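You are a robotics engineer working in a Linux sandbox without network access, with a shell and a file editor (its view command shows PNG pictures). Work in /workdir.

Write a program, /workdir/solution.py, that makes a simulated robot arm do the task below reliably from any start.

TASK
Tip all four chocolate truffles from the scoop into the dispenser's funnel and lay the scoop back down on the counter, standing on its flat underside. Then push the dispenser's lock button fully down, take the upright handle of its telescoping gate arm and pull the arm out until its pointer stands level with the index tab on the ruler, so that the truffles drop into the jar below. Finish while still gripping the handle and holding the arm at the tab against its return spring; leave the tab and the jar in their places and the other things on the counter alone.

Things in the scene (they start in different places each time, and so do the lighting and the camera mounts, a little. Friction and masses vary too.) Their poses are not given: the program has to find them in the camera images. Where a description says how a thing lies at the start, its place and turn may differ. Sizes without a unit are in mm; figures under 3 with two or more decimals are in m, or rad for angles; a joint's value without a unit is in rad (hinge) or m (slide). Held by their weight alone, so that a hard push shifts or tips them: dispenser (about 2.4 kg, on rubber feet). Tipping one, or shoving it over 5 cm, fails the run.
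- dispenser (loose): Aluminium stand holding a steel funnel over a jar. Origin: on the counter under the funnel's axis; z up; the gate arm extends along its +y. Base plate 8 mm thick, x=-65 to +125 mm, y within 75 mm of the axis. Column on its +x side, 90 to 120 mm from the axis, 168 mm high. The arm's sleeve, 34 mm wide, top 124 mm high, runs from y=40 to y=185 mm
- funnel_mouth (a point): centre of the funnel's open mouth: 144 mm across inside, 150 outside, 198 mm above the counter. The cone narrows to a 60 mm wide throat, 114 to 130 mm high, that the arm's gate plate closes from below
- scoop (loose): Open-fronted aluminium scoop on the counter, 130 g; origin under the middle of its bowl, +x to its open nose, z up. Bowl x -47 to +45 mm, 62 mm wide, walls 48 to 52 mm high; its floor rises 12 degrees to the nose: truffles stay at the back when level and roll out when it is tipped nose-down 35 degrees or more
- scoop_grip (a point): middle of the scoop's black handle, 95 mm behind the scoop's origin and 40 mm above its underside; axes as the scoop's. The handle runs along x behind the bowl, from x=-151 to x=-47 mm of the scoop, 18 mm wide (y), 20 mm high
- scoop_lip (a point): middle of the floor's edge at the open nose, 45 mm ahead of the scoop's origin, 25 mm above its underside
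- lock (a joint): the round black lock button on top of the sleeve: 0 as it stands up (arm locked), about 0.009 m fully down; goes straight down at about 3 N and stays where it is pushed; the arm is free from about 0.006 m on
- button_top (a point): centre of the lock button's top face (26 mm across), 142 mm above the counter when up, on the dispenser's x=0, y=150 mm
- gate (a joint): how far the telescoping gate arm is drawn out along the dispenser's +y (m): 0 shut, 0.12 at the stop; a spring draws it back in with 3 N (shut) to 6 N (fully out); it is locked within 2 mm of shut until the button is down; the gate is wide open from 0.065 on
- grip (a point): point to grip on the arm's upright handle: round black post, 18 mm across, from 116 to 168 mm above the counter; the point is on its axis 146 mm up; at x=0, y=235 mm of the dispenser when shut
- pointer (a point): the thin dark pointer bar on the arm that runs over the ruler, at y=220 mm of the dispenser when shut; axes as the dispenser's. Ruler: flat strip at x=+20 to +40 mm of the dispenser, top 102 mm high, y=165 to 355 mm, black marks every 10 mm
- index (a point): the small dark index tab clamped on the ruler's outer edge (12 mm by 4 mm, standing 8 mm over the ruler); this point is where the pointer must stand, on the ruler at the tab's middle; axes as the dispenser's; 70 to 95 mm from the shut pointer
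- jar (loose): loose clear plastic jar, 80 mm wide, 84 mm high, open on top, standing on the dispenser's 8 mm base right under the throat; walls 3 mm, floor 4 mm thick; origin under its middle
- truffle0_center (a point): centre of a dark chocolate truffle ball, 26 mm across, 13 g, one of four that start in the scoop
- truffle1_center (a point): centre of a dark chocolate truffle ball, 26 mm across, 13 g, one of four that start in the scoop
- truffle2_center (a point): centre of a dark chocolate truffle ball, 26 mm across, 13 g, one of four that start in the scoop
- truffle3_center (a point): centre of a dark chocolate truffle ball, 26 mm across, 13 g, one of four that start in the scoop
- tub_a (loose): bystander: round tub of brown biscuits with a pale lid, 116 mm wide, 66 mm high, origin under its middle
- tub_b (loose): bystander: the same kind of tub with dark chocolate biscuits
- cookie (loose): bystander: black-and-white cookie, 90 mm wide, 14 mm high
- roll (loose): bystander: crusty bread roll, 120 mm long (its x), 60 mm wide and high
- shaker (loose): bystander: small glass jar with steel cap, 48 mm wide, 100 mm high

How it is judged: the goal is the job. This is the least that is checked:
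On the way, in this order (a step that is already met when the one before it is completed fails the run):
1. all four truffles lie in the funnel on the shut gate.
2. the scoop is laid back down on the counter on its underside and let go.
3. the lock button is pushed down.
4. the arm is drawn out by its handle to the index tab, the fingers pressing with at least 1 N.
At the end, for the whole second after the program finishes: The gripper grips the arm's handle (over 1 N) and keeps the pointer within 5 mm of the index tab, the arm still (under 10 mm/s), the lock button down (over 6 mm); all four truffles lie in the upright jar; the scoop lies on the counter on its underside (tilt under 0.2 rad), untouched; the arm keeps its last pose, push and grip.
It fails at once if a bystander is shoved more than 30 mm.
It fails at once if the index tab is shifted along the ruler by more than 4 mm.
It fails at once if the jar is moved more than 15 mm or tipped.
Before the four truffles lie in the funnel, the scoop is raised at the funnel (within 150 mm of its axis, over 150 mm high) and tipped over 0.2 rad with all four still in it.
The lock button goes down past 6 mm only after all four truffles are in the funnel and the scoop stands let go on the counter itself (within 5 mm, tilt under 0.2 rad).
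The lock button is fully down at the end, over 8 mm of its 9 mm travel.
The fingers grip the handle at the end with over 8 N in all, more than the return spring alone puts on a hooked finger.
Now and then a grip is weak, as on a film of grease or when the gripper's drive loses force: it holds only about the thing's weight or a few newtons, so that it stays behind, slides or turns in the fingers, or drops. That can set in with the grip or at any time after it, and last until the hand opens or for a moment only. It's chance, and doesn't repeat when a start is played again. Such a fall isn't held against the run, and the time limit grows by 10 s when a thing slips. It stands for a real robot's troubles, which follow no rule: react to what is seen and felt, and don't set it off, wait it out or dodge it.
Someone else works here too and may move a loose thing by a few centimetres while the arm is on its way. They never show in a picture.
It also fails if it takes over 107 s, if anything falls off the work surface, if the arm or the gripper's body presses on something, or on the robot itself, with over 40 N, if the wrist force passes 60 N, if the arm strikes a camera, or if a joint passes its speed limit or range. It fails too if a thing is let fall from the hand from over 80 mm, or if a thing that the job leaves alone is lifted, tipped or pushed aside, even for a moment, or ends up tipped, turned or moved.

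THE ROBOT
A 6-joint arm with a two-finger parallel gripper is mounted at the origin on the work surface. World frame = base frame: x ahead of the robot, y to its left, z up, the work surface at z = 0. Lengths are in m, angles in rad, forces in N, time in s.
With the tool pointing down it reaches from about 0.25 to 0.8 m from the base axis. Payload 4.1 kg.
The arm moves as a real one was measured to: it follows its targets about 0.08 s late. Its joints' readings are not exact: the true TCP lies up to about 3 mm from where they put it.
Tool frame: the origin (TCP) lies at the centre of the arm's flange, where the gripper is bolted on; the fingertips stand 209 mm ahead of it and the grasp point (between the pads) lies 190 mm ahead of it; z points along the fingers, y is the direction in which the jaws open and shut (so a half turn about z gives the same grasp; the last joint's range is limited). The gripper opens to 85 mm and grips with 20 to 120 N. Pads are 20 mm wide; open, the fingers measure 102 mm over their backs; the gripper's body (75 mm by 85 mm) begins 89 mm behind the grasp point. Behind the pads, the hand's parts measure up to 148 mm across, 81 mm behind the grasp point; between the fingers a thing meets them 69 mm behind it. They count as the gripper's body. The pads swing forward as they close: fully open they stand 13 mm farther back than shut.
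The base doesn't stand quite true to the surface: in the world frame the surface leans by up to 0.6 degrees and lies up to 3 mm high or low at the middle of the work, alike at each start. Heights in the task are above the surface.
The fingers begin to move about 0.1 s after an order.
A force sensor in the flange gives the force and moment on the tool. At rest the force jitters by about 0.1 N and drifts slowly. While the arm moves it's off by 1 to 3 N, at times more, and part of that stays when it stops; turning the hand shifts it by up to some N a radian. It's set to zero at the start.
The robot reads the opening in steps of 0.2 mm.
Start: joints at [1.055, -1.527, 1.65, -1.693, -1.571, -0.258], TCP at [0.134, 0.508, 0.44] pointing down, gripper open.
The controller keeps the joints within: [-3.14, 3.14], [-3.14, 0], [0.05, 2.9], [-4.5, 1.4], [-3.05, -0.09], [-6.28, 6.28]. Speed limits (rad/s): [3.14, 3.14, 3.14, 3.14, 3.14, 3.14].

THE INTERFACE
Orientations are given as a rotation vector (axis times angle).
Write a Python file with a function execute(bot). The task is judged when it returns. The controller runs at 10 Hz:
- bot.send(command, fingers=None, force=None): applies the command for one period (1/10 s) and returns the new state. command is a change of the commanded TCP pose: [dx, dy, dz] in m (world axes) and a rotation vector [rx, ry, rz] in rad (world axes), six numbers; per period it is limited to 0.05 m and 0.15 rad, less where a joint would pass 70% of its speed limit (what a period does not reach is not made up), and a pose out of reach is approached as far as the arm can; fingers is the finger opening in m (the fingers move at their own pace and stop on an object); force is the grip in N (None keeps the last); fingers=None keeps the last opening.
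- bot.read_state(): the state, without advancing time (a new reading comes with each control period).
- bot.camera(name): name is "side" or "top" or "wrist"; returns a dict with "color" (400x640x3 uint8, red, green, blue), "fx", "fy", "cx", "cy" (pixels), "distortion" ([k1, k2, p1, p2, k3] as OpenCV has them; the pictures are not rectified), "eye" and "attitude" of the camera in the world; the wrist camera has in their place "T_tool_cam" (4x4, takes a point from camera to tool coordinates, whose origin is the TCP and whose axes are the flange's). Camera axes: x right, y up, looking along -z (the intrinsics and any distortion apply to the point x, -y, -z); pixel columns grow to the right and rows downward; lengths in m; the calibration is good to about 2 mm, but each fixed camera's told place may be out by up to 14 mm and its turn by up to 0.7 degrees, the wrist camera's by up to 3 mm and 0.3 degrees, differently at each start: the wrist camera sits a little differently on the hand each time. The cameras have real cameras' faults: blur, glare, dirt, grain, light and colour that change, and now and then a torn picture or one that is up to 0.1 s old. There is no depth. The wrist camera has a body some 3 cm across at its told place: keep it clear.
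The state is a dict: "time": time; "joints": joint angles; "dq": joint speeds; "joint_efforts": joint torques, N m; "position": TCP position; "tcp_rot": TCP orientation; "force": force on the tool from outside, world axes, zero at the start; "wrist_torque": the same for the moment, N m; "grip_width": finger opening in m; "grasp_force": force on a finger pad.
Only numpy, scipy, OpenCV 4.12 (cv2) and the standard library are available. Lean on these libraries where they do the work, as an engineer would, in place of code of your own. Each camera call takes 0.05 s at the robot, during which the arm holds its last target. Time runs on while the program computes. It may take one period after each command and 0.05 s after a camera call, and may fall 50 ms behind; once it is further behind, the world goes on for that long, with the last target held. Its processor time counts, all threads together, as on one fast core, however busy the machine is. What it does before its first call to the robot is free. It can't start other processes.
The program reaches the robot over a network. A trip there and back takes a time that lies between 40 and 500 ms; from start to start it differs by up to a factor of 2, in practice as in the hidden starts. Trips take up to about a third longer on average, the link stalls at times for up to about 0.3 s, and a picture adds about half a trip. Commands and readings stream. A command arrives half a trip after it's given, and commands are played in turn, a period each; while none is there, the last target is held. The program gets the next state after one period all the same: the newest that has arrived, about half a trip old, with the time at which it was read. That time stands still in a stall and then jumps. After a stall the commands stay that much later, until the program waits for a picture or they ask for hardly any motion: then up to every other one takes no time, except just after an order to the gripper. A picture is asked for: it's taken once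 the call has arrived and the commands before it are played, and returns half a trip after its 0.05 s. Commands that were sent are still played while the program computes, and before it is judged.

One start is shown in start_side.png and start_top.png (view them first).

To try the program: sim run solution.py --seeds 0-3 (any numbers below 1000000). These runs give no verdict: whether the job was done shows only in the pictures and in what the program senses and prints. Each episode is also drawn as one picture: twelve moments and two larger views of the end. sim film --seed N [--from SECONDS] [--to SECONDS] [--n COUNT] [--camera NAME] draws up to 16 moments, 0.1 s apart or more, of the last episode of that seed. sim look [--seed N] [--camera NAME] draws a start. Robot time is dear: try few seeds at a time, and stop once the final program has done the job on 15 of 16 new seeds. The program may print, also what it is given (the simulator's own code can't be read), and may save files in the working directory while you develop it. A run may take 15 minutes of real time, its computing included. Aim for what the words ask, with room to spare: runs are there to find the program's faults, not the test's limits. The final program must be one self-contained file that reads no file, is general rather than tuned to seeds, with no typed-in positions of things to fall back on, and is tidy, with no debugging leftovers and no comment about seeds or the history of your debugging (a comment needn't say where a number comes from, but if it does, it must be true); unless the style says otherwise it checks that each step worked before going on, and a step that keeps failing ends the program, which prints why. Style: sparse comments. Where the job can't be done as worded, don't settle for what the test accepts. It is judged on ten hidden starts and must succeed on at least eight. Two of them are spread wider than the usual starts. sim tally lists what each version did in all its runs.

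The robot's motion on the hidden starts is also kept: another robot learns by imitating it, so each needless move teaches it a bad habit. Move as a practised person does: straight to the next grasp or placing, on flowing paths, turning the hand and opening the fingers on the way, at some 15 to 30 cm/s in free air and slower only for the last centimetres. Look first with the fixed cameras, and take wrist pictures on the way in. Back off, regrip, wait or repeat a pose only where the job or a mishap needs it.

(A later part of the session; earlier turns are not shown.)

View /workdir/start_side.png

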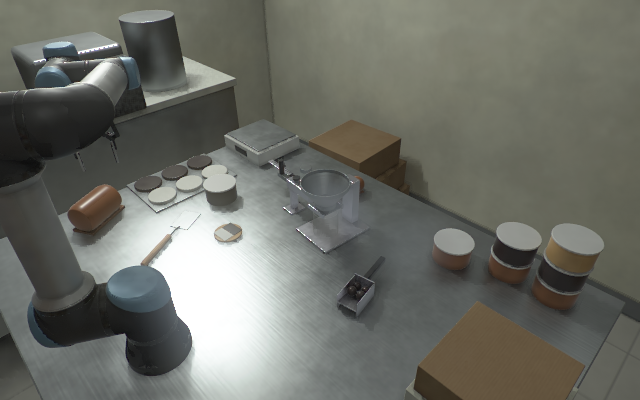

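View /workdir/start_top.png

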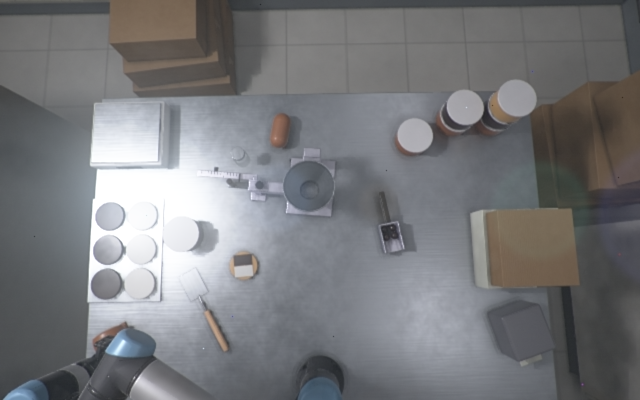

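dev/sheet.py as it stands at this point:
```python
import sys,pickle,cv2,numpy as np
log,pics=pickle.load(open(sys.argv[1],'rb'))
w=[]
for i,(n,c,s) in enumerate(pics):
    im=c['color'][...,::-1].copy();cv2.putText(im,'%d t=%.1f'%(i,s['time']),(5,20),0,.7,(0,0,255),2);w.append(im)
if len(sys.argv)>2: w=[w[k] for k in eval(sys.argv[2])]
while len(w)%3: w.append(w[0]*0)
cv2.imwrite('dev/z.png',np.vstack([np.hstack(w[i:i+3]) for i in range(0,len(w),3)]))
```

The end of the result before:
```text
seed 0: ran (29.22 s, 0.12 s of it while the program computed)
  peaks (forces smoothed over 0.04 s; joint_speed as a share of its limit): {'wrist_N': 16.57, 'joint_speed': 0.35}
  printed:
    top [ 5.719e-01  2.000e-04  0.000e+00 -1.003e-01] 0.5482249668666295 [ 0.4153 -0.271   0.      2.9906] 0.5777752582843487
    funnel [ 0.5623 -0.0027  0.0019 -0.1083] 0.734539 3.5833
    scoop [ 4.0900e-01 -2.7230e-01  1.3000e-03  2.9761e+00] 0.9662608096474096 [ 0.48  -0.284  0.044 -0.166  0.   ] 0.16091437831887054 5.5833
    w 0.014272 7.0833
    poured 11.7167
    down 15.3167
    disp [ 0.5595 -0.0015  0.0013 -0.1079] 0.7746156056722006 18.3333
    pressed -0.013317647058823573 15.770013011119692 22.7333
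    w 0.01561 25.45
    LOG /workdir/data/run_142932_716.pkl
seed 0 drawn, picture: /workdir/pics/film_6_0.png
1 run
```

```bash
cd /workdir; python3 dev/sheet.py data/run_142932_716.pkl; cat > dev/dump.py <<'E'
import sys,pickle,numpy as np
from scipy.spatial.transform import Rotation as Rot
log,pics=pickle.load(open(sys.argv[1],'rb'));a,b=float(sys.argv[2]),float(sys.argv[3])
np.set_printoptions(suppress=True,linewidth=200,precision=3,floatmode='fixed',sign=' ')
for c,f,fo,s in log:
    if a<=s['time']<=b:
        R=Rot.from_rotvec(s['tcp_rot']);g=s['position']+R.apply([0,0,.19])
        print('%.2f'%s['time'],' '.join('%6.1f'%v for v in g*1000),'p%5.2f'%R.as_euler('ZYX')[1],'F',' '.join('%6.2f'%v for v in s['force']),'M',' '.join('%6.3f'%v for v in R.inv().apply(s['wrist_torque'])),'w%.1f g%.1f'%(s['grip_width']*1000,s['grasp_force']),'' if f is None else f)
E
python3 dev/dump.py data/run_142932_716.pkl 6 28; sim tally
```

View /workdir/dev/z.png

View /workdir/pics/film_6_0.png

```text
6.08  479.5 -284.5  124.0 p-0.00 F   8.55 -10.41  -0.02 M -0.332  0.357  0.121 w45.9 g0.0 
6.18  480.0 -284.2  104.8 p-0.00 F   8.40 -11.59   0.69 M -0.339  0.362  0.129 w45.9 g0.0 
6.29  480.0 -284.1   85.7 p 0.00 F   7.79 -12.01   0.45 M -0.322  0.355  0.134 w45.9 g0.0 
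6.38  479.9 -284.1   72.2 p 0.00 F   8.46 -11.73  -0.05 M -0.330  0.357  0.127 w45.9 g0.0 
6.49  479.9 -284.0   60.2 p 0.00 F   7.82 -11.33  -0.61 M -0.331  0.352  0.120 w45.9 g0.0 
6.58  479.9 -284.1   52.6 p 0.00 F   8.05 -11.42  -0.11 M -0.319  0.342  0.118 w45.9 g0.0 
6.68  479.9 -284.1   46.8 p 0.00 F   9.07 -11.09  -0.16 M -0.319  0.352  0.116 w45.9 g0.0 0.0
6.78  479.9 -284.0   44.4 p 0.00 F   8.05 -11.11  -0.36 M -0.328  0.338  0.124 w45.9 g0.0 
6.88  480.0 -284.1   44.3 p 0.00 F   8.12 -10.98  -0.20 M -0.325  0.340  0.113 w33.9 g0.0 
6.98  480.0 -284.1   44.3 p 0.00 F   8.05 -10.95  -0.06 M -0.316  0.336  0.113 w18.7 g0.0 
7.08  480.1 -284.3   44.6 p-0.00 F   7.85 -11.01   3.95 M -0.203  0.109  0.124 w14.3 g60.7 
7.41  480.1 -284.3   44.7 p-0.00 F   7.54 -11.04   4.11 M -0.195  0.125  0.134 w14.3 g60.7 
7.50  479.9 -284.0   45.4 p 0.00 F   8.51 -11.06  -2.74 M -0.321  0.478  0.122 w14.3 g60.1 
7.60  479.8 -283.9   49.4 p 0.00 F   8.81 -11.01  -3.41 M -0.320  0.460  0.130 w14.3 g60.1 
7.70  479.9 -284.0   56.4 p 0.00 F   8.54 -10.92  -3.07 M -0.335  0.454  0.119 w14.3 g60.1 
7.80  480.0 -284.1   62.1 p-0.00 F   8.84 -10.80  -2.18 M -0.329  0.459  0.118 w14.3 g60.1 
8.10  479.9 -284.0   64.2 p 0.00 F   9.02 -11.04  -2.28 M -0.322  0.472  0.117 w14.3 g60.1 
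8.20  479.8 -283.9   65.4 p 0.00 F   8.44 -11.29  -2.59 M -0.334  0.460  0.134 w14.3 g60.1 
8.30  479.7 -283.9   71.0 p 0.00 F   8.75 -11.55  -3.04 M -0.334  0.443  0.118 w14.3 g60.1 
8.40  479.8 -283.9   83.5 p 0.00 F   8.14 -11.42  -2.51 M -0.321  0.447  0.110 w14.3 g60.1 
8.50  479.8 -284.0  103.0 p 0.00 F   8.62 -10.88  -3.37 M -0.323  0.477  0.120 w14.3 g60.1 
8.60  480.0 -284.1  126.4 p 0.00 F   8.94 -12.42  -4.35 M -0.357  0.475  0.134 w14.3 g60.1 
8.70  480.1 -284.2  153.6 p 0.00 F   8.32 -12.65  -1.98 M -0.350  0.472  0.101 w14.3 g60.1 
8.80  480.2 -284.3  181.4 p 0.00 F   9.19 -12.00  -3.19 M -0.341  0.507  0.129 w14.3 g60.1 
8.90  480.3 -284.2  207.6 p-0.00 F   8.17 -14.60  -2.36 M -0.364  0.526  0.144 w14.3 g60.1 
9.00  481.7 -282.8  229.5 p-0.00 F   7.01 -15.59  -1.29 M -0.415  0.511  0.137 w14.3 g60.1 
9.10  487.1 -278.1  248.3 p-0.00 F   6.18 -16.00  -2.34 M -0.447  0.536  0.153 w14.3 g60.1 
9.20  497.6 -268.8  262.2 p-0.00 F   6.70 -17.30  -1.86 M -0.427  0.585  0.161 w14.3 g60.1 
9.31  513.0 -255.0  269.1 p-0.00 F   6.17 -17.52  -2.23 M -0.320  0.626  0.151 w14.3 g60.1 
9.40  527.6 -241.8  269.9 p-0.00 F   4.68 -17.59  -0.91 M -0.355  0.655  0.167 w14.3 g60.1 
9.45  536.3 -233.9  269.4 p 0.00 F   5.65 -17.57  -1.28 M -0.436  0.626  0.174 w14.3 g60.1 
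9.61  568.0 -205.5  267.5 p 0.00 F   7.20 -18.62  -0.59 M -0.301  0.706  0.170 w14.3 g60.1 
9.70  587.0 -188.6  266.4 p 0.00 F   5.63 -17.88  -2.66 M -0.267  0.697  0.186 w14.3 g60.1 
9.80  606.5 -170.9  265.1 p-0.00 F   5.41 -17.97  -1.75 M -0.172  0.719  0.189 w14.3 g60.1 
9.91  623.7 -154.3  264.2 p-0.01 F   4.69 -18.30  -2.70 M -0.191  0.760  0.189 w14.3 g60.1 
10.00  633.6 -141.4  264.2 p-0.04 F   4.95 -18.47  -2.92 M -0.147  0.748  0.205 w14.3 g60.1 
10.10  638.0 -129.6  265.7 p-0.09 F   5.86 -18.85  -0.84 M -0.073  0.568  0.202 w14.3 g60.1 
10.21  636.3 -120.7  268.3 p-0.16 F   3.60 -18.73  -0.97 M -0.196  0.360  0.205 w14.3 g60.1 
10.30  632.9 -115.0  270.7 p-0.22 F   4.58 -19.44   0.67 M -0.230  0.211  0.190 w14.3 g60.1 
10.41  629.0 -108.9  273.4 p-0.30 F   3.56 -18.48   1.11 M -0.233  0.048  0.196 w14.3 g60.1 
10.51  625.8 -103.7  276.0 p-0.36 F   4.12 -19.29   1.86 M -0.248 -0.091  0.186 w14.3 g60.1 
10.60  623.0  -99.4  278.3 p-0.42 F   4.59 -19.20   2.37 M -0.267 -0.208  0.177 w14.3 g60.1 
10.70  620.1  -94.8  280.9 p-0.48 F   4.87 -18.95   3.73 M -0.247 -0.309  0.183 w14.3 g60.1 
10.80  617.2  -90.0  283.7 p-0.54 F   3.17 -19.27   4.01 M -0.255 -0.448  0.178 w14.3 g60.2 
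10.90  614.1  -85.1  286.5 p-0.60 F   4.54 -18.77   3.88 M -0.263 -0.504  0.190 w14.3 g60.1 
11.00  610.9  -80.0  289.4 p-0.66 F   3.79 -17.96   4.16 M -0.268 -0.695  0.189 w14.3 g60.1 
11.10  607.6  -74.7  292.4 p-0.72 F   3.15 -18.60   4.91 M -0.293 -0.806  0.187 w14.3 g60.1 
11.20  604.5  -69.8  295.0 p-0.77 F   2.10 -16.22   5.03 M -0.282 -0.978  0.164 w14.3 g60.1 
11.30  602.6  -66.7  296.6 p-0.81 F   1.98 -16.94   6.04 M -0.299 -1.058  0.171 w14.3 g60.1 
11.41  601.9  -65.7  297.3 p-0.82 F   2.64 -16.94   5.82 M -0.286 -1.045  0.177 w14.3 g60.1 
11.50  601.9  -65.8  297.4 p-0.82 F   2.57 -16.76   5.79 M -0.289 -0.997  0.162 w14.3 g60.1 
11.81  601.9  -65.9  297.5 p-0.82 F   2.72 -16.75   6.02 M -0.284 -1.008  0.163 w14.3 g60.1 
11.91  602.1  -66.2  297.3 p-0.82 F   3.12 -16.63   6.21 M -0.269 -1.037  0.168 w14.3 g60.1 
12.02  603.5  -68.2  296.7 p-0.79 F   2.54 -17.37   5.12 M -0.294 -1.034  0.173 w14.3 g60.1 
12.11  606.1  -72.1  296.0 p-0.75 F   2.96 -16.44   5.91 M -0.241 -0.959  0.181 w14.3 g60.1 
12.21  610.5  -78.8  294.9 p-0.68 F   3.00 -17.41   5.46 M -0.247 -0.848  0.178 w14.3 g60.1 
12.31  615.9  -87.4  293.5 p-0.60 F   3.64 -17.21   4.63 M -0.230 -0.636  0.185 w14.3 g60.1 
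12.41  621.6  -96.6  291.0 p-0.50 F   2.92 -17.20   3.13 M -0.246 -0.395  0.189 w14.3 g60.1 
12.51  627.0 -105.4  286.9 p-0.40 F   3.60 -16.92   2.32 M -0.231 -0.163  0.183 w14.3 g60.1 
12.61  632.1 -113.5  281.6 p-0.30 F   3.66 -17.58   1.98 M -0.230  0.063  0.194 w14.3 g60.1 
12.71  635.8 -121.6  275.6 p-0.20 F   4.45 -19.50   1.10 M -0.170  0.290  0.184 w14.3 g60.1 
12.81  635.6 -131.5  270.2 p-0.12 F   4.78 -17.98  -0.42 M -0.105  0.468  0.187 w14.3 g60.1 
12.91  629.0 -145.2  266.6 p-0.05 F   5.51 -18.88  -1.78 M -0.112  0.654  0.188 w14.3 g60.1 
13.02  614.4 -162.9  264.9 p-0.01 F   6.31 -20.30  -2.69 M -0.209  0.764  0.193 w14.3 g60.1 
13.12  596.5 -180.2  265.5 p-0.00 F   4.82 -17.39  -1.35 M -0.227  0.723  0.187 w14.3 g60.1 
13.21  578.1 -196.5  266.8 p 0.00 F   6.38 -18.26  -1.71 M -0.252  0.671  0.188 w14.3 g60.1 
13.32  555.7 -216.6  268.2 p 0.00 F   6.21 -17.75  -1.51 M -0.273  0.642  0.174 w14.3 g60.1 
13.41  537.2 -233.1  269.4 p 0.00 F   6.77 -16.27  -1.92 M -0.311  0.607  0.161 w14.3 g60.1 
13.52  518.0 -250.3  269.6 p-0.00 F   5.74 -15.21  -1.40 M -0.358  0.600  0.167 w14.3 g60.1 
13.61  504.3 -262.8  266.3 p-0.00 F   6.73 -15.79  -1.49 M -0.329  0.594  0.167 w14.3 g60.1 
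13.71  491.7 -274.1  256.0 p-0.00 F   6.53 -15.85  -1.04 M -0.398  0.572  0.163 w14.3 g60.1 
13.81  483.7 -281.2  239.1 p-0.00 F   6.12 -15.81  -0.49 M -0.441  0.516  0.147 w14.3 g60.1 
13.91  480.6 -283.9  218.8 p-0.00 F   7.16 -15.21  -1.10 M -0.413  0.502  0.145 w14.3 g60.1 
14.01  480.2 -284.4  195.9 p-0.00 F   7.98 -13.44  -0.02 M -0.358  0.512  0.132 w14.3 g60.1 
14.11  480.2 -284.3  168.9 p-0.00 F   8.56 -11.78  -0.39 M -0.339  0.459  0.112 w14.3 g60.1 
14.22  480.2 -284.3  138.7 p 0.00 F   8.98 -11.77  -1.66 M -0.348  0.442  0.111 w14.3 g60.1 
14.32  480.1 -284.2  111.4 p 0.00 F   8.23 -11.33  -1.10 M -0.344  0.446  0.125 w14.3 g60.1 
14.41  479.9 -284.0   89.2 p 0.00 F   9.50 -11.84  -2.33 M -0.338  0.441  0.113 w14.3 g60.1 
14.51  479.8 -283.9   71.0 p 0.00 F   8.45 -11.21  -1.00 M -0.322  0.422  0.113 w14.3 g60.1 
14.61  479.7 -283.9   58.5 p 0.00 F   8.77 -11.79  -1.94 M -0.331  0.423  0.128 w14.3 g60.1 
14.71  479.8 -284.0   51.3 p 0.00 F   8.18 -11.25  -1.83 M -0.338  0.427  0.117 w14.3 g60.1 
14.82  479.9 -284.1   46.5 p 0.00 F   8.83 -11.36   2.55 M -0.244  0.154  0.134 w14.3 g60.5 
14.91  480.1 -284.2   44.7 p-0.00 F   7.51 -10.00  11.26 M  0.211 -0.735  0.164 w14.3 g61.3 0.046
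15.22  480.0 -284.1   44.4 p-0.00 F   8.31 -11.57   0.62 M -0.348  0.343  0.120 w43.9 g0.0 
15.32  480.0 -284.1   44.3 p-0.00 F   8.49 -11.76   0.39 M -0.341  0.352  0.141 w45.9 g0.0 
15.42  480.0 -284.1   44.4 p-0.00 F   8.09 -11.73   0.30 M -0.346  0.351  0.126 w45.9 g0.0 
15.53  479.9 -284.0   45.5 p 0.00 F   8.21 -11.86  -0.50 M -0.357  0.354  0.132 w45.9 g0.0 
15.62  479.8 -284.0   50.4 p 0.00 F   9.97 -11.51  -0.46 M -0.325  0.368  0.128 w45.9 g0.0 
15.72  479.8 -284.0   63.5 p 0.00 F   9.63 -11.27  -0.81 M -0.351  0.371  0.121 w45.9 g0.0 
15.82  479.9 -284.1   80.8 p 0.00 F   8.61 -11.37  -1.12 M -0.345  0.339  0.115 w45.9 g0.0 
15.92  480.0 -284.2  105.5 p 0.00 F   9.70 -10.69  -1.90 M -0.336  0.358  0.127 w45.9 g0.0 
16.02  480.2 -284.3  133.1 p 0.00 F   8.08 -12.05  -0.56 M -0.349  0.361  0.111 w45.9 g0.0 
16.12  480.2 -284.3  163.1 p-0.00 F   8.91 -11.39  -0.98 M -0.343  0.345  0.120 w45.9 g0.0 
16.22  480.2 -284.3  188.1 p-0.00 F   8.56 -11.70  -0.33 M -0.328  0.351  0.121 w45.9 g0.0 
16.32  480.3 -283.9  213.1 p-0.00 F   8.62 -11.44   0.31 M -0.355  0.335  0.119 w45.9 g0.0 
16.40  480.7 -281.7  230.5 p-0.00 F   7.17 -12.97   0.11 M -0.447  0.332  0.111 w45.9 g0.0 
16.52  483.2 -271.0  252.7 p-0.00 F   8.21 -11.58   0.36 M -0.432  0.342  0.118 w45.9 g0.0 
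16.62  486.0 -259.1  262.9 p-0.00 F   7.75 -13.19  -0.35 M -0.513  0.323  0.112 w45.9 g0.0 
16.72  490.1 -241.1  268.7 p-0.00 F   8.18 -10.71  -0.05 M -0.407  0.337  0.120 w45.9 g0.0 
16.82  494.8 -220.1  270.2 p-0.00 F   8.66 -11.70   0.65 M -0.424  0.342  0.126 w45.9 g0.0 
16.92  500.4 -195.8  270.5 p-0.00 F   8.59 -11.87  -1.01 M -0.395  0.354  0.133 w45.9 g0.0 
17.02  506.5 -169.2  270.6 p-0.00 F   8.04 -11.32   0.49 M -0.334  0.334  0.120 w45.9 g0.0 
17.12  513.2 -140.0  270.8 p-0.00 F   7.90 -10.82   1.80 M -0.347  0.340  0.104 w45.9 g0.0 
17.23  519.4 -113.1  270.9 p-0.00 F   8.85 -12.05  -0.69 M -0.360  0.345  0.125 w45.9 g0.0 
17.32  525.0  -88.4  271.0 p-0.00 F   7.88 -11.25  -0.29 M -0.353  0.335  0.114 w45.9 g0.0 
17.42  531.2  -61.4  271.1 p-0.00 F   7.83 -11.02  -1.58 M -0.340  0.331  0.113 w45.9 g0.0 
17.52  537.4  -34.5  271.2 p 0.00 F   8.68  -9.77  -1.88 M -0.359  0.321  0.121 w45.9 g0.0 
17.62  543.5   -7.6  271.4 p-0.00 F   8.89 -10.18  -0.56 M -0.357  0.323  0.114 w45.9 g0.0 
17.72  549.7   19.3  271.6 p-0.00 F   6.86 -10.06  -0.25 M -0.322  0.328  0.121 w45.9 g0.0 
17.82  555.6   45.3  271.7 p-0.00 F   8.69 -10.91  -0.12 M -0.275  0.324  0.108 w45.9 g0.0 
17.92  560.5   67.4  271.8 p-0.00 F   9.09  -8.97  -0.06 M -0.189  0.334  0.113 w45.9 g0.0 
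18.02  564.1   83.2  271.8 p 0.00 F   8.61 -10.17  -0.32 M -0.218  0.360  0.120 w45.9 g0.0 
18.11  565.6   90.0  271.8 p 0.00 F   8.29 -10.80  -0.37 M -0.327  0.324  0.115 w45.9 g0.0 0.0
18.43  567.3   97.4  271.9 p 0.00 F   8.14 -11.41  -0.32 M -0.364  0.334  0.102 w18.7 g0.0 
18.53  567.5   98.1  271.2 p-0.00 F   8.25 -11.40   0.62 M -0.371  0.329  0.110 w3.8 g0.0 
18.63  568.1  101.2  268.2 p-0.00 F   8.12 -10.71  -0.19 M -0.397  0.322  0.118 w0.0 g0.0 
18.73  569.3  108.3  261.2 p-0.00 F   8.24 -11.02   0.52 M -0.392  0.320  0.108 w0.0 g0.0 
18.83  571.2  119.4  250.2 p-0.00 F   8.33  -9.78   0.47 M -0.383  0.348  0.110 w0.0 g0.0 
18.93  573.2  131.8  236.9 p-0.00 F   8.96  -9.97  -0.72 M -0.296  0.331  0.120 w0.0 g0.0 
19.02  574.6  140.6  223.9 p-0.00 F   8.63 -10.75   0.31 M -0.255  0.365  0.126 w0.0 g0.0 
19.13  575.5  146.2  207.0 p 0.00 F   8.13 -11.06  -0.16 M -0.274  0.342  0.117 w0.0 g0.0 
19.23  575.6  147.6  192.2 p 0.00 F   7.57 -10.15   0.22 M -0.313  0.330  0.116 w0.0 g0.0 
19.33  575.5  147.6  180.0 p 0.00 F   7.67 -11.37  -1.26 M -0.330  0.313  0.109 w0.0 g0.0 
19.43  575.5  147.6  172.6 p 0.00 F   8.47 -10.42  -0.49 M -0.328  0.333  0.116 w0.0 g0.0 
19.53  575.5  147.6  170.3 p 0.00 F   8.80 -10.49  -0.07 M -0.318  0.351  0.112 w0.0 g0.0 
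19.64  575.6  147.6  170.2 p 0.00 F   8.97 -10.06   0.51 M -0.317  0.351  0.114 w0.0 g0.0 
19.73  575.7  147.6  170.1 p-0.00 F   9.02 -10.26   0.68 M -0.318  0.346  0.115 w0.0 g0.0 
19.82  575.7  147.6  169.8 p-0.00 F   8.77 -10.45   0.31 M -0.320  0.348  0.124 w0.0 g0.0 
19.93  575.7  147.6  169.4 p-0.00 F   8.81 -10.26   0.23 M -0.318  0.339  0.117 w0.0 g0.0 
20.03  575.7  147.6  168.9 p-0.00 F   8.83 -10.39   0.44 M -0.309  0.340  0.122 w0.0 g0.0 
20.13  575.7  147.6  168.2 p-0.00 F   8.79 -10.29   0.47 M -0.314  0.337  0.112 w0.0 g0.0 
20.23  575.7  147.6  167.4 p-0.00 F   8.60 -10.56   0.07 M -0.321  0.337  0.111 w0.0 g0.0 
20.33  575.6  147.6  166.6 p-0.00 F   8.78 -10.62   0.22 M -0.325  0.349  0.113 w0.0 g0.0 
20.43  575.6  147.6  165.8 p 0.00 F   8.98 -10.92   0.16 M -0.341  0.347  0.120 w0.0 g0.0 
20.53  575.7  147.6  165.0 p-0.00 F   9.18 -10.89   0.10 M -0.341  0.352  0.114 w0.0 g0.0 
20.63  575.7  147.6  164.3 p-0.00 F   9.13 -10.95  -0.23 M -0.329  0.349  0.123 w0.0 g0.0 
20.73  575.7  147.6  163.5 p-0.00 F   8.86 -10.41  -0.01 M -0.338  0.342  0.120 w0.0 g0.0 
20.83  575.6  147.6  162.7 p 0.00 F   8.71 -10.81   0.64 M -0.333  0.336  0.108 w0.0 g0.0 
20.94  575.6  147.6  161.9 p-0.00 F   8.41 -10.93  -0.09 M -0.325  0.332  0.111 w0.0 g0.0 
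21.03  575.7  147.6  161.2 p-0.00 F   8.41  -9.83   2.24 M -0.085  0.234  0.106 w0.0 g1.2 
21.13  575.7  147.7  160.6 p-0.00 F   7.70 -10.16   3.19 M -0.237  0.026  0.110 w0.0 g1.5 
21.23  575.7  147.7  159.9 p-0.00 F   7.99 -10.37   3.56 M -0.205  0.007  0.109 w0.0 g1.5 
21.33  575.7  147.7  159.1 p-0.00 F   7.74  -9.95   3.51 M -0.211  0.002  0.112 w0.0 g1.5 
21.43  575.7  147.7  158.3 p-0.00 F   7.62  -9.83   3.38 M -0.196  0.023  0.122 w0.0 g1.5 
21.53  575.7  147.7  157.5 p-0.00 F   7.35  -9.58   3.24 M -0.192 -0.007  0.110 w0.0 g1.5 
21.64  575.7  147.7  156.7 p-0.00 F   7.70  -9.67   2.73 M -0.198  0.016  0.118 w0.0 g1.5 
21.74  575.7  147.7  155.9 p-0.00 F   7.71  -9.81   2.91 M -0.186  0.004  0.117 w0.0 g1.5 
21.83  575.7  147.7  155.2 p-0.00 F   8.01  -9.54   3.26 M -0.181  0.001  0.117 w0.0 g1.5 
21.93  575.7  147.7  154.4 p-0.00 F   7.77  -9.88   3.78 M -0.177 -0.020  0.118 w0.0 g1.5 
22.03  575.7  147.7  153.7 p-0.00 F   7.49  -9.71   3.52 M -0.175 -0.010  0.116 w0.0 g1.5 
22.14  575.7  147.7  152.8 p-0.00 F   7.77  -9.84   3.23 M -0.172 -0.016  0.116 w0.0 g1.5 
22.24  575.7  147.7  152.0 p-0.00 F   7.24  -9.57   3.81 M -0.093 -0.045  0.116 w0.0 g1.9 
22.33  575.8  147.8  151.5 p-0.00 F   6.66  -9.01   7.25 M  0.008 -0.397  0.122 w0.0 g3.6 
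22.44  575.9  147.9  151.0 p-0.00 F   5.42  -8.51  10.84 M  0.114 -0.755  0.124 w0.0 g5.4 
22.54  575.9  147.9  150.4 p-0.00 F   4.49  -8.43  14.17 M  0.189 -1.101  0.127 w0.0 g7.0 
22.63  576.0  148.0  150.2 p-0.00 F   3.78  -8.38  15.82 M  0.200 -1.297  0.128 w0.0 g7.9 
22.73  576.0  148.0  150.2 p-0.00 F   3.62  -8.23  15.70 M  0.167 -1.298  0.117 w0.0 g7.8 
22.84  576.0  148.0  150.2 p-0.00 F   3.84  -8.49  15.61 M  0.169 -1.295  0.121 w0.0 g7.8 0.04
22.93  575.8  147.8  150.9 p-0.00 F   5.74  -9.48   6.69 M -0.211 -0.521  0.124 w0.0 g3.5 
23.03  575.5  147.6  155.2 p 0.00 F   7.96 -11.00  -1.12 M -0.357  0.314  0.108 w12.3 g0.0 
23.14  575.5  147.6  167.7 p 0.00 F   8.50 -10.30  -0.98 M -0.346  0.353  0.127 w28.3 g0.0 
23.23  575.8  148.4  181.9 p 0.00 F   8.22 -10.35   0.12 M -0.360  0.329  0.109 w39.7 g0.0 
23.33  576.4  152.8  195.3 p-0.00 F   8.64 -11.20   0.23 M -0.434  0.333  0.116 w39.9 g0.0 
23.43  577.6  163.1  204.3 p-0.00 F   8.37 -11.05   1.34 M -0.396  0.332  0.112 w39.9 g0.0 
23.54  579.3  178.8  207.2 p-0.00 F   9.29 -10.74  -0.09 M -0.382  0.349  0.126 w39.9 g0.0 
23.64  581.1  196.3  207.4 p-0.00 F   7.94 -11.02  -0.42 M -0.375  0.329  0.109 w39.9 g0.0 
23.73  582.8  212.6  207.3 p-0.00 F   8.59 -10.77  -0.03 M -0.287  0.328  0.115 w39.9 g0.0 
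23.81  583.8  222.6  207.2 p-0.00 F   9.41  -9.66  -0.33 M -0.196  0.334  0.112 w39.9 g0.0 
23.94  584.8  231.5  205.5 p-0.00 F   9.32 -10.22   0.36 M -0.281  0.337  0.098 w39.9 g0.0 
24.03  584.9  233.1  201.9 p 0.00 F   8.55 -10.66  -0.58 M -0.301  0.348  0.120 w39.9 g0.0 
24.55  584.9  233.1  199.2 p-0.00 F   9.14 -11.06  -0.17 M -0.340  0.351  0.125 w39.9 g0.0 
24.65  585.0  233.1  198.3 p-0.00 F   8.23 -10.81   0.73 M -0.334  0.332  0.116 w39.9 g0.0 
24.75  585.1  233.1  193.3 p-0.00 F   7.62 -10.81   0.39 M -0.319  0.314  0.109 w39.9 g0.0 
24.85  585.1  233.1  183.2 p-0.00 F   8.84 -10.98  -0.05 M -0.341  0.330  0.120 w39.9 g0.0 
24.95  585.0  233.1  171.5 p-0.00 F   8.56 -10.61  -0.19 M -0.334  0.331  0.115 w39.9 g0.0 
25.05  584.9  233.1  160.2 p 0.00 F   8.49 -10.72  -0.38 M -0.334  0.323  0.113 w39.9 g0.0 
25.16  584.7  233.1  151.6 p 0.00 F   8.44 -11.12  -0.36 M -0.324  0.324  0.117 w39.9 g0.0 0.0
25.26  584.8  233.1  149.2 p 0.00 F   8.32 -10.96  -0.43 M -0.334  0.320  0.109 w39.9 g0.0 
25.35  584.9  233.1  149.2 p 0.00 F   8.07 -10.78  -0.14 M -0.334  0.326  0.123 w27.9 g0.0 
25.45  585.0  232.9  149.4 p-0.00 F   5.86 -13.84   3.21 M -1.107 -0.306  0.127 w15.6 g40.4 
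25.76  584.9  232.9  149.5 p-0.00 F   6.72 -13.09   2.93 M -0.927 -0.097  0.122 w15.6 g40.4 
25.85  585.0  233.6  149.4 p-0.00 F   5.93 -15.00   3.15 M -1.269 -0.264  0.124 w15.6 g40.4 
25.97  585.6  239.2  149.5 p 0.00 F   4.58 -15.55   4.52 M -1.409 -0.620  0.128 w15.6 g40.5 
26.06  586.4  247.0  149.5 p 0.00 F   3.22 -15.67   5.20 M -1.464 -0.908  0.125 w15.6 g40.6 
26.15  587.3  255.8  149.5 p 0.00 F   4.43 -16.12   4.52 M -1.503 -0.783  0.136 w15.6 g40.6 
26.26  588.5  266.2  149.6 p-0.00 F   4.12 -15.76   5.25 M -1.568 -0.743  0.139 w15.6 g40.7 
26.36  589.6  275.8  149.6 p-0.00 F   4.65 -16.67   4.89 M -1.571 -0.538  0.113 w15.6 g40.7 
26.46  590.7  285.3  149.7 p-0.00 F   4.31 -16.47   6.06 M -1.695 -0.753  0.124 w15.6 g40.8 
26.56  591.8  294.9  149.7 p-0.00 F   5.35 -16.27   5.81 M -1.737 -0.471  0.129 w15.6 g40.8 
26.66  592.8  304.1  149.8 p-0.00 F   5.33 -15.35   6.56 M -1.735 -0.365  0.123 w15.6 g40.9 
26.76  593.6  311.2  149.8 p-0.00 F   5.52 -16.81   6.12 M -1.694 -0.389  0.118 w15.6 g40.9 
26.86  593.8  314.1  149.8 p-0.00 F   5.00 -16.38   6.85 M -1.693 -0.416  0.129 w15.6 g40.9 
27.29  593.9  314.2  149.8 p-0.00 F   5.31 -16.35   6.52 M -1.624 -0.426  0.117 w15.6 g40.9 
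27.38  593.9  314.2  149.8 p-0.00 F   5.18 -16.27   6.53 M -1.627 -0.412  0.117 w15.6 g40.9 
27.49  593.9  314.2  149.8 p-0.00 F   5.45 -16.24   6.54 M -1.629 -0.417  0.116 w15.6 g40.9 
version 1, dev/cap.py: 4 runs, on seeds 0-3; peak wrist force 0 N, highest fall 0 mm, largest shift of a thing to be left alone 0 mm
version 2, dev/explore.py: 1 runs, on seeds 0; peak wrist force 2 N, highest fall 0 mm, largest shift of a thing to be left alone 0 mm
version 3, dev/try.py: 1 runs, on seeds 0; peak wrist force 17 N, highest fall 73 mm, largest shift of a thing to be left alone 1 mm
The program as it stands hasn't run.
```

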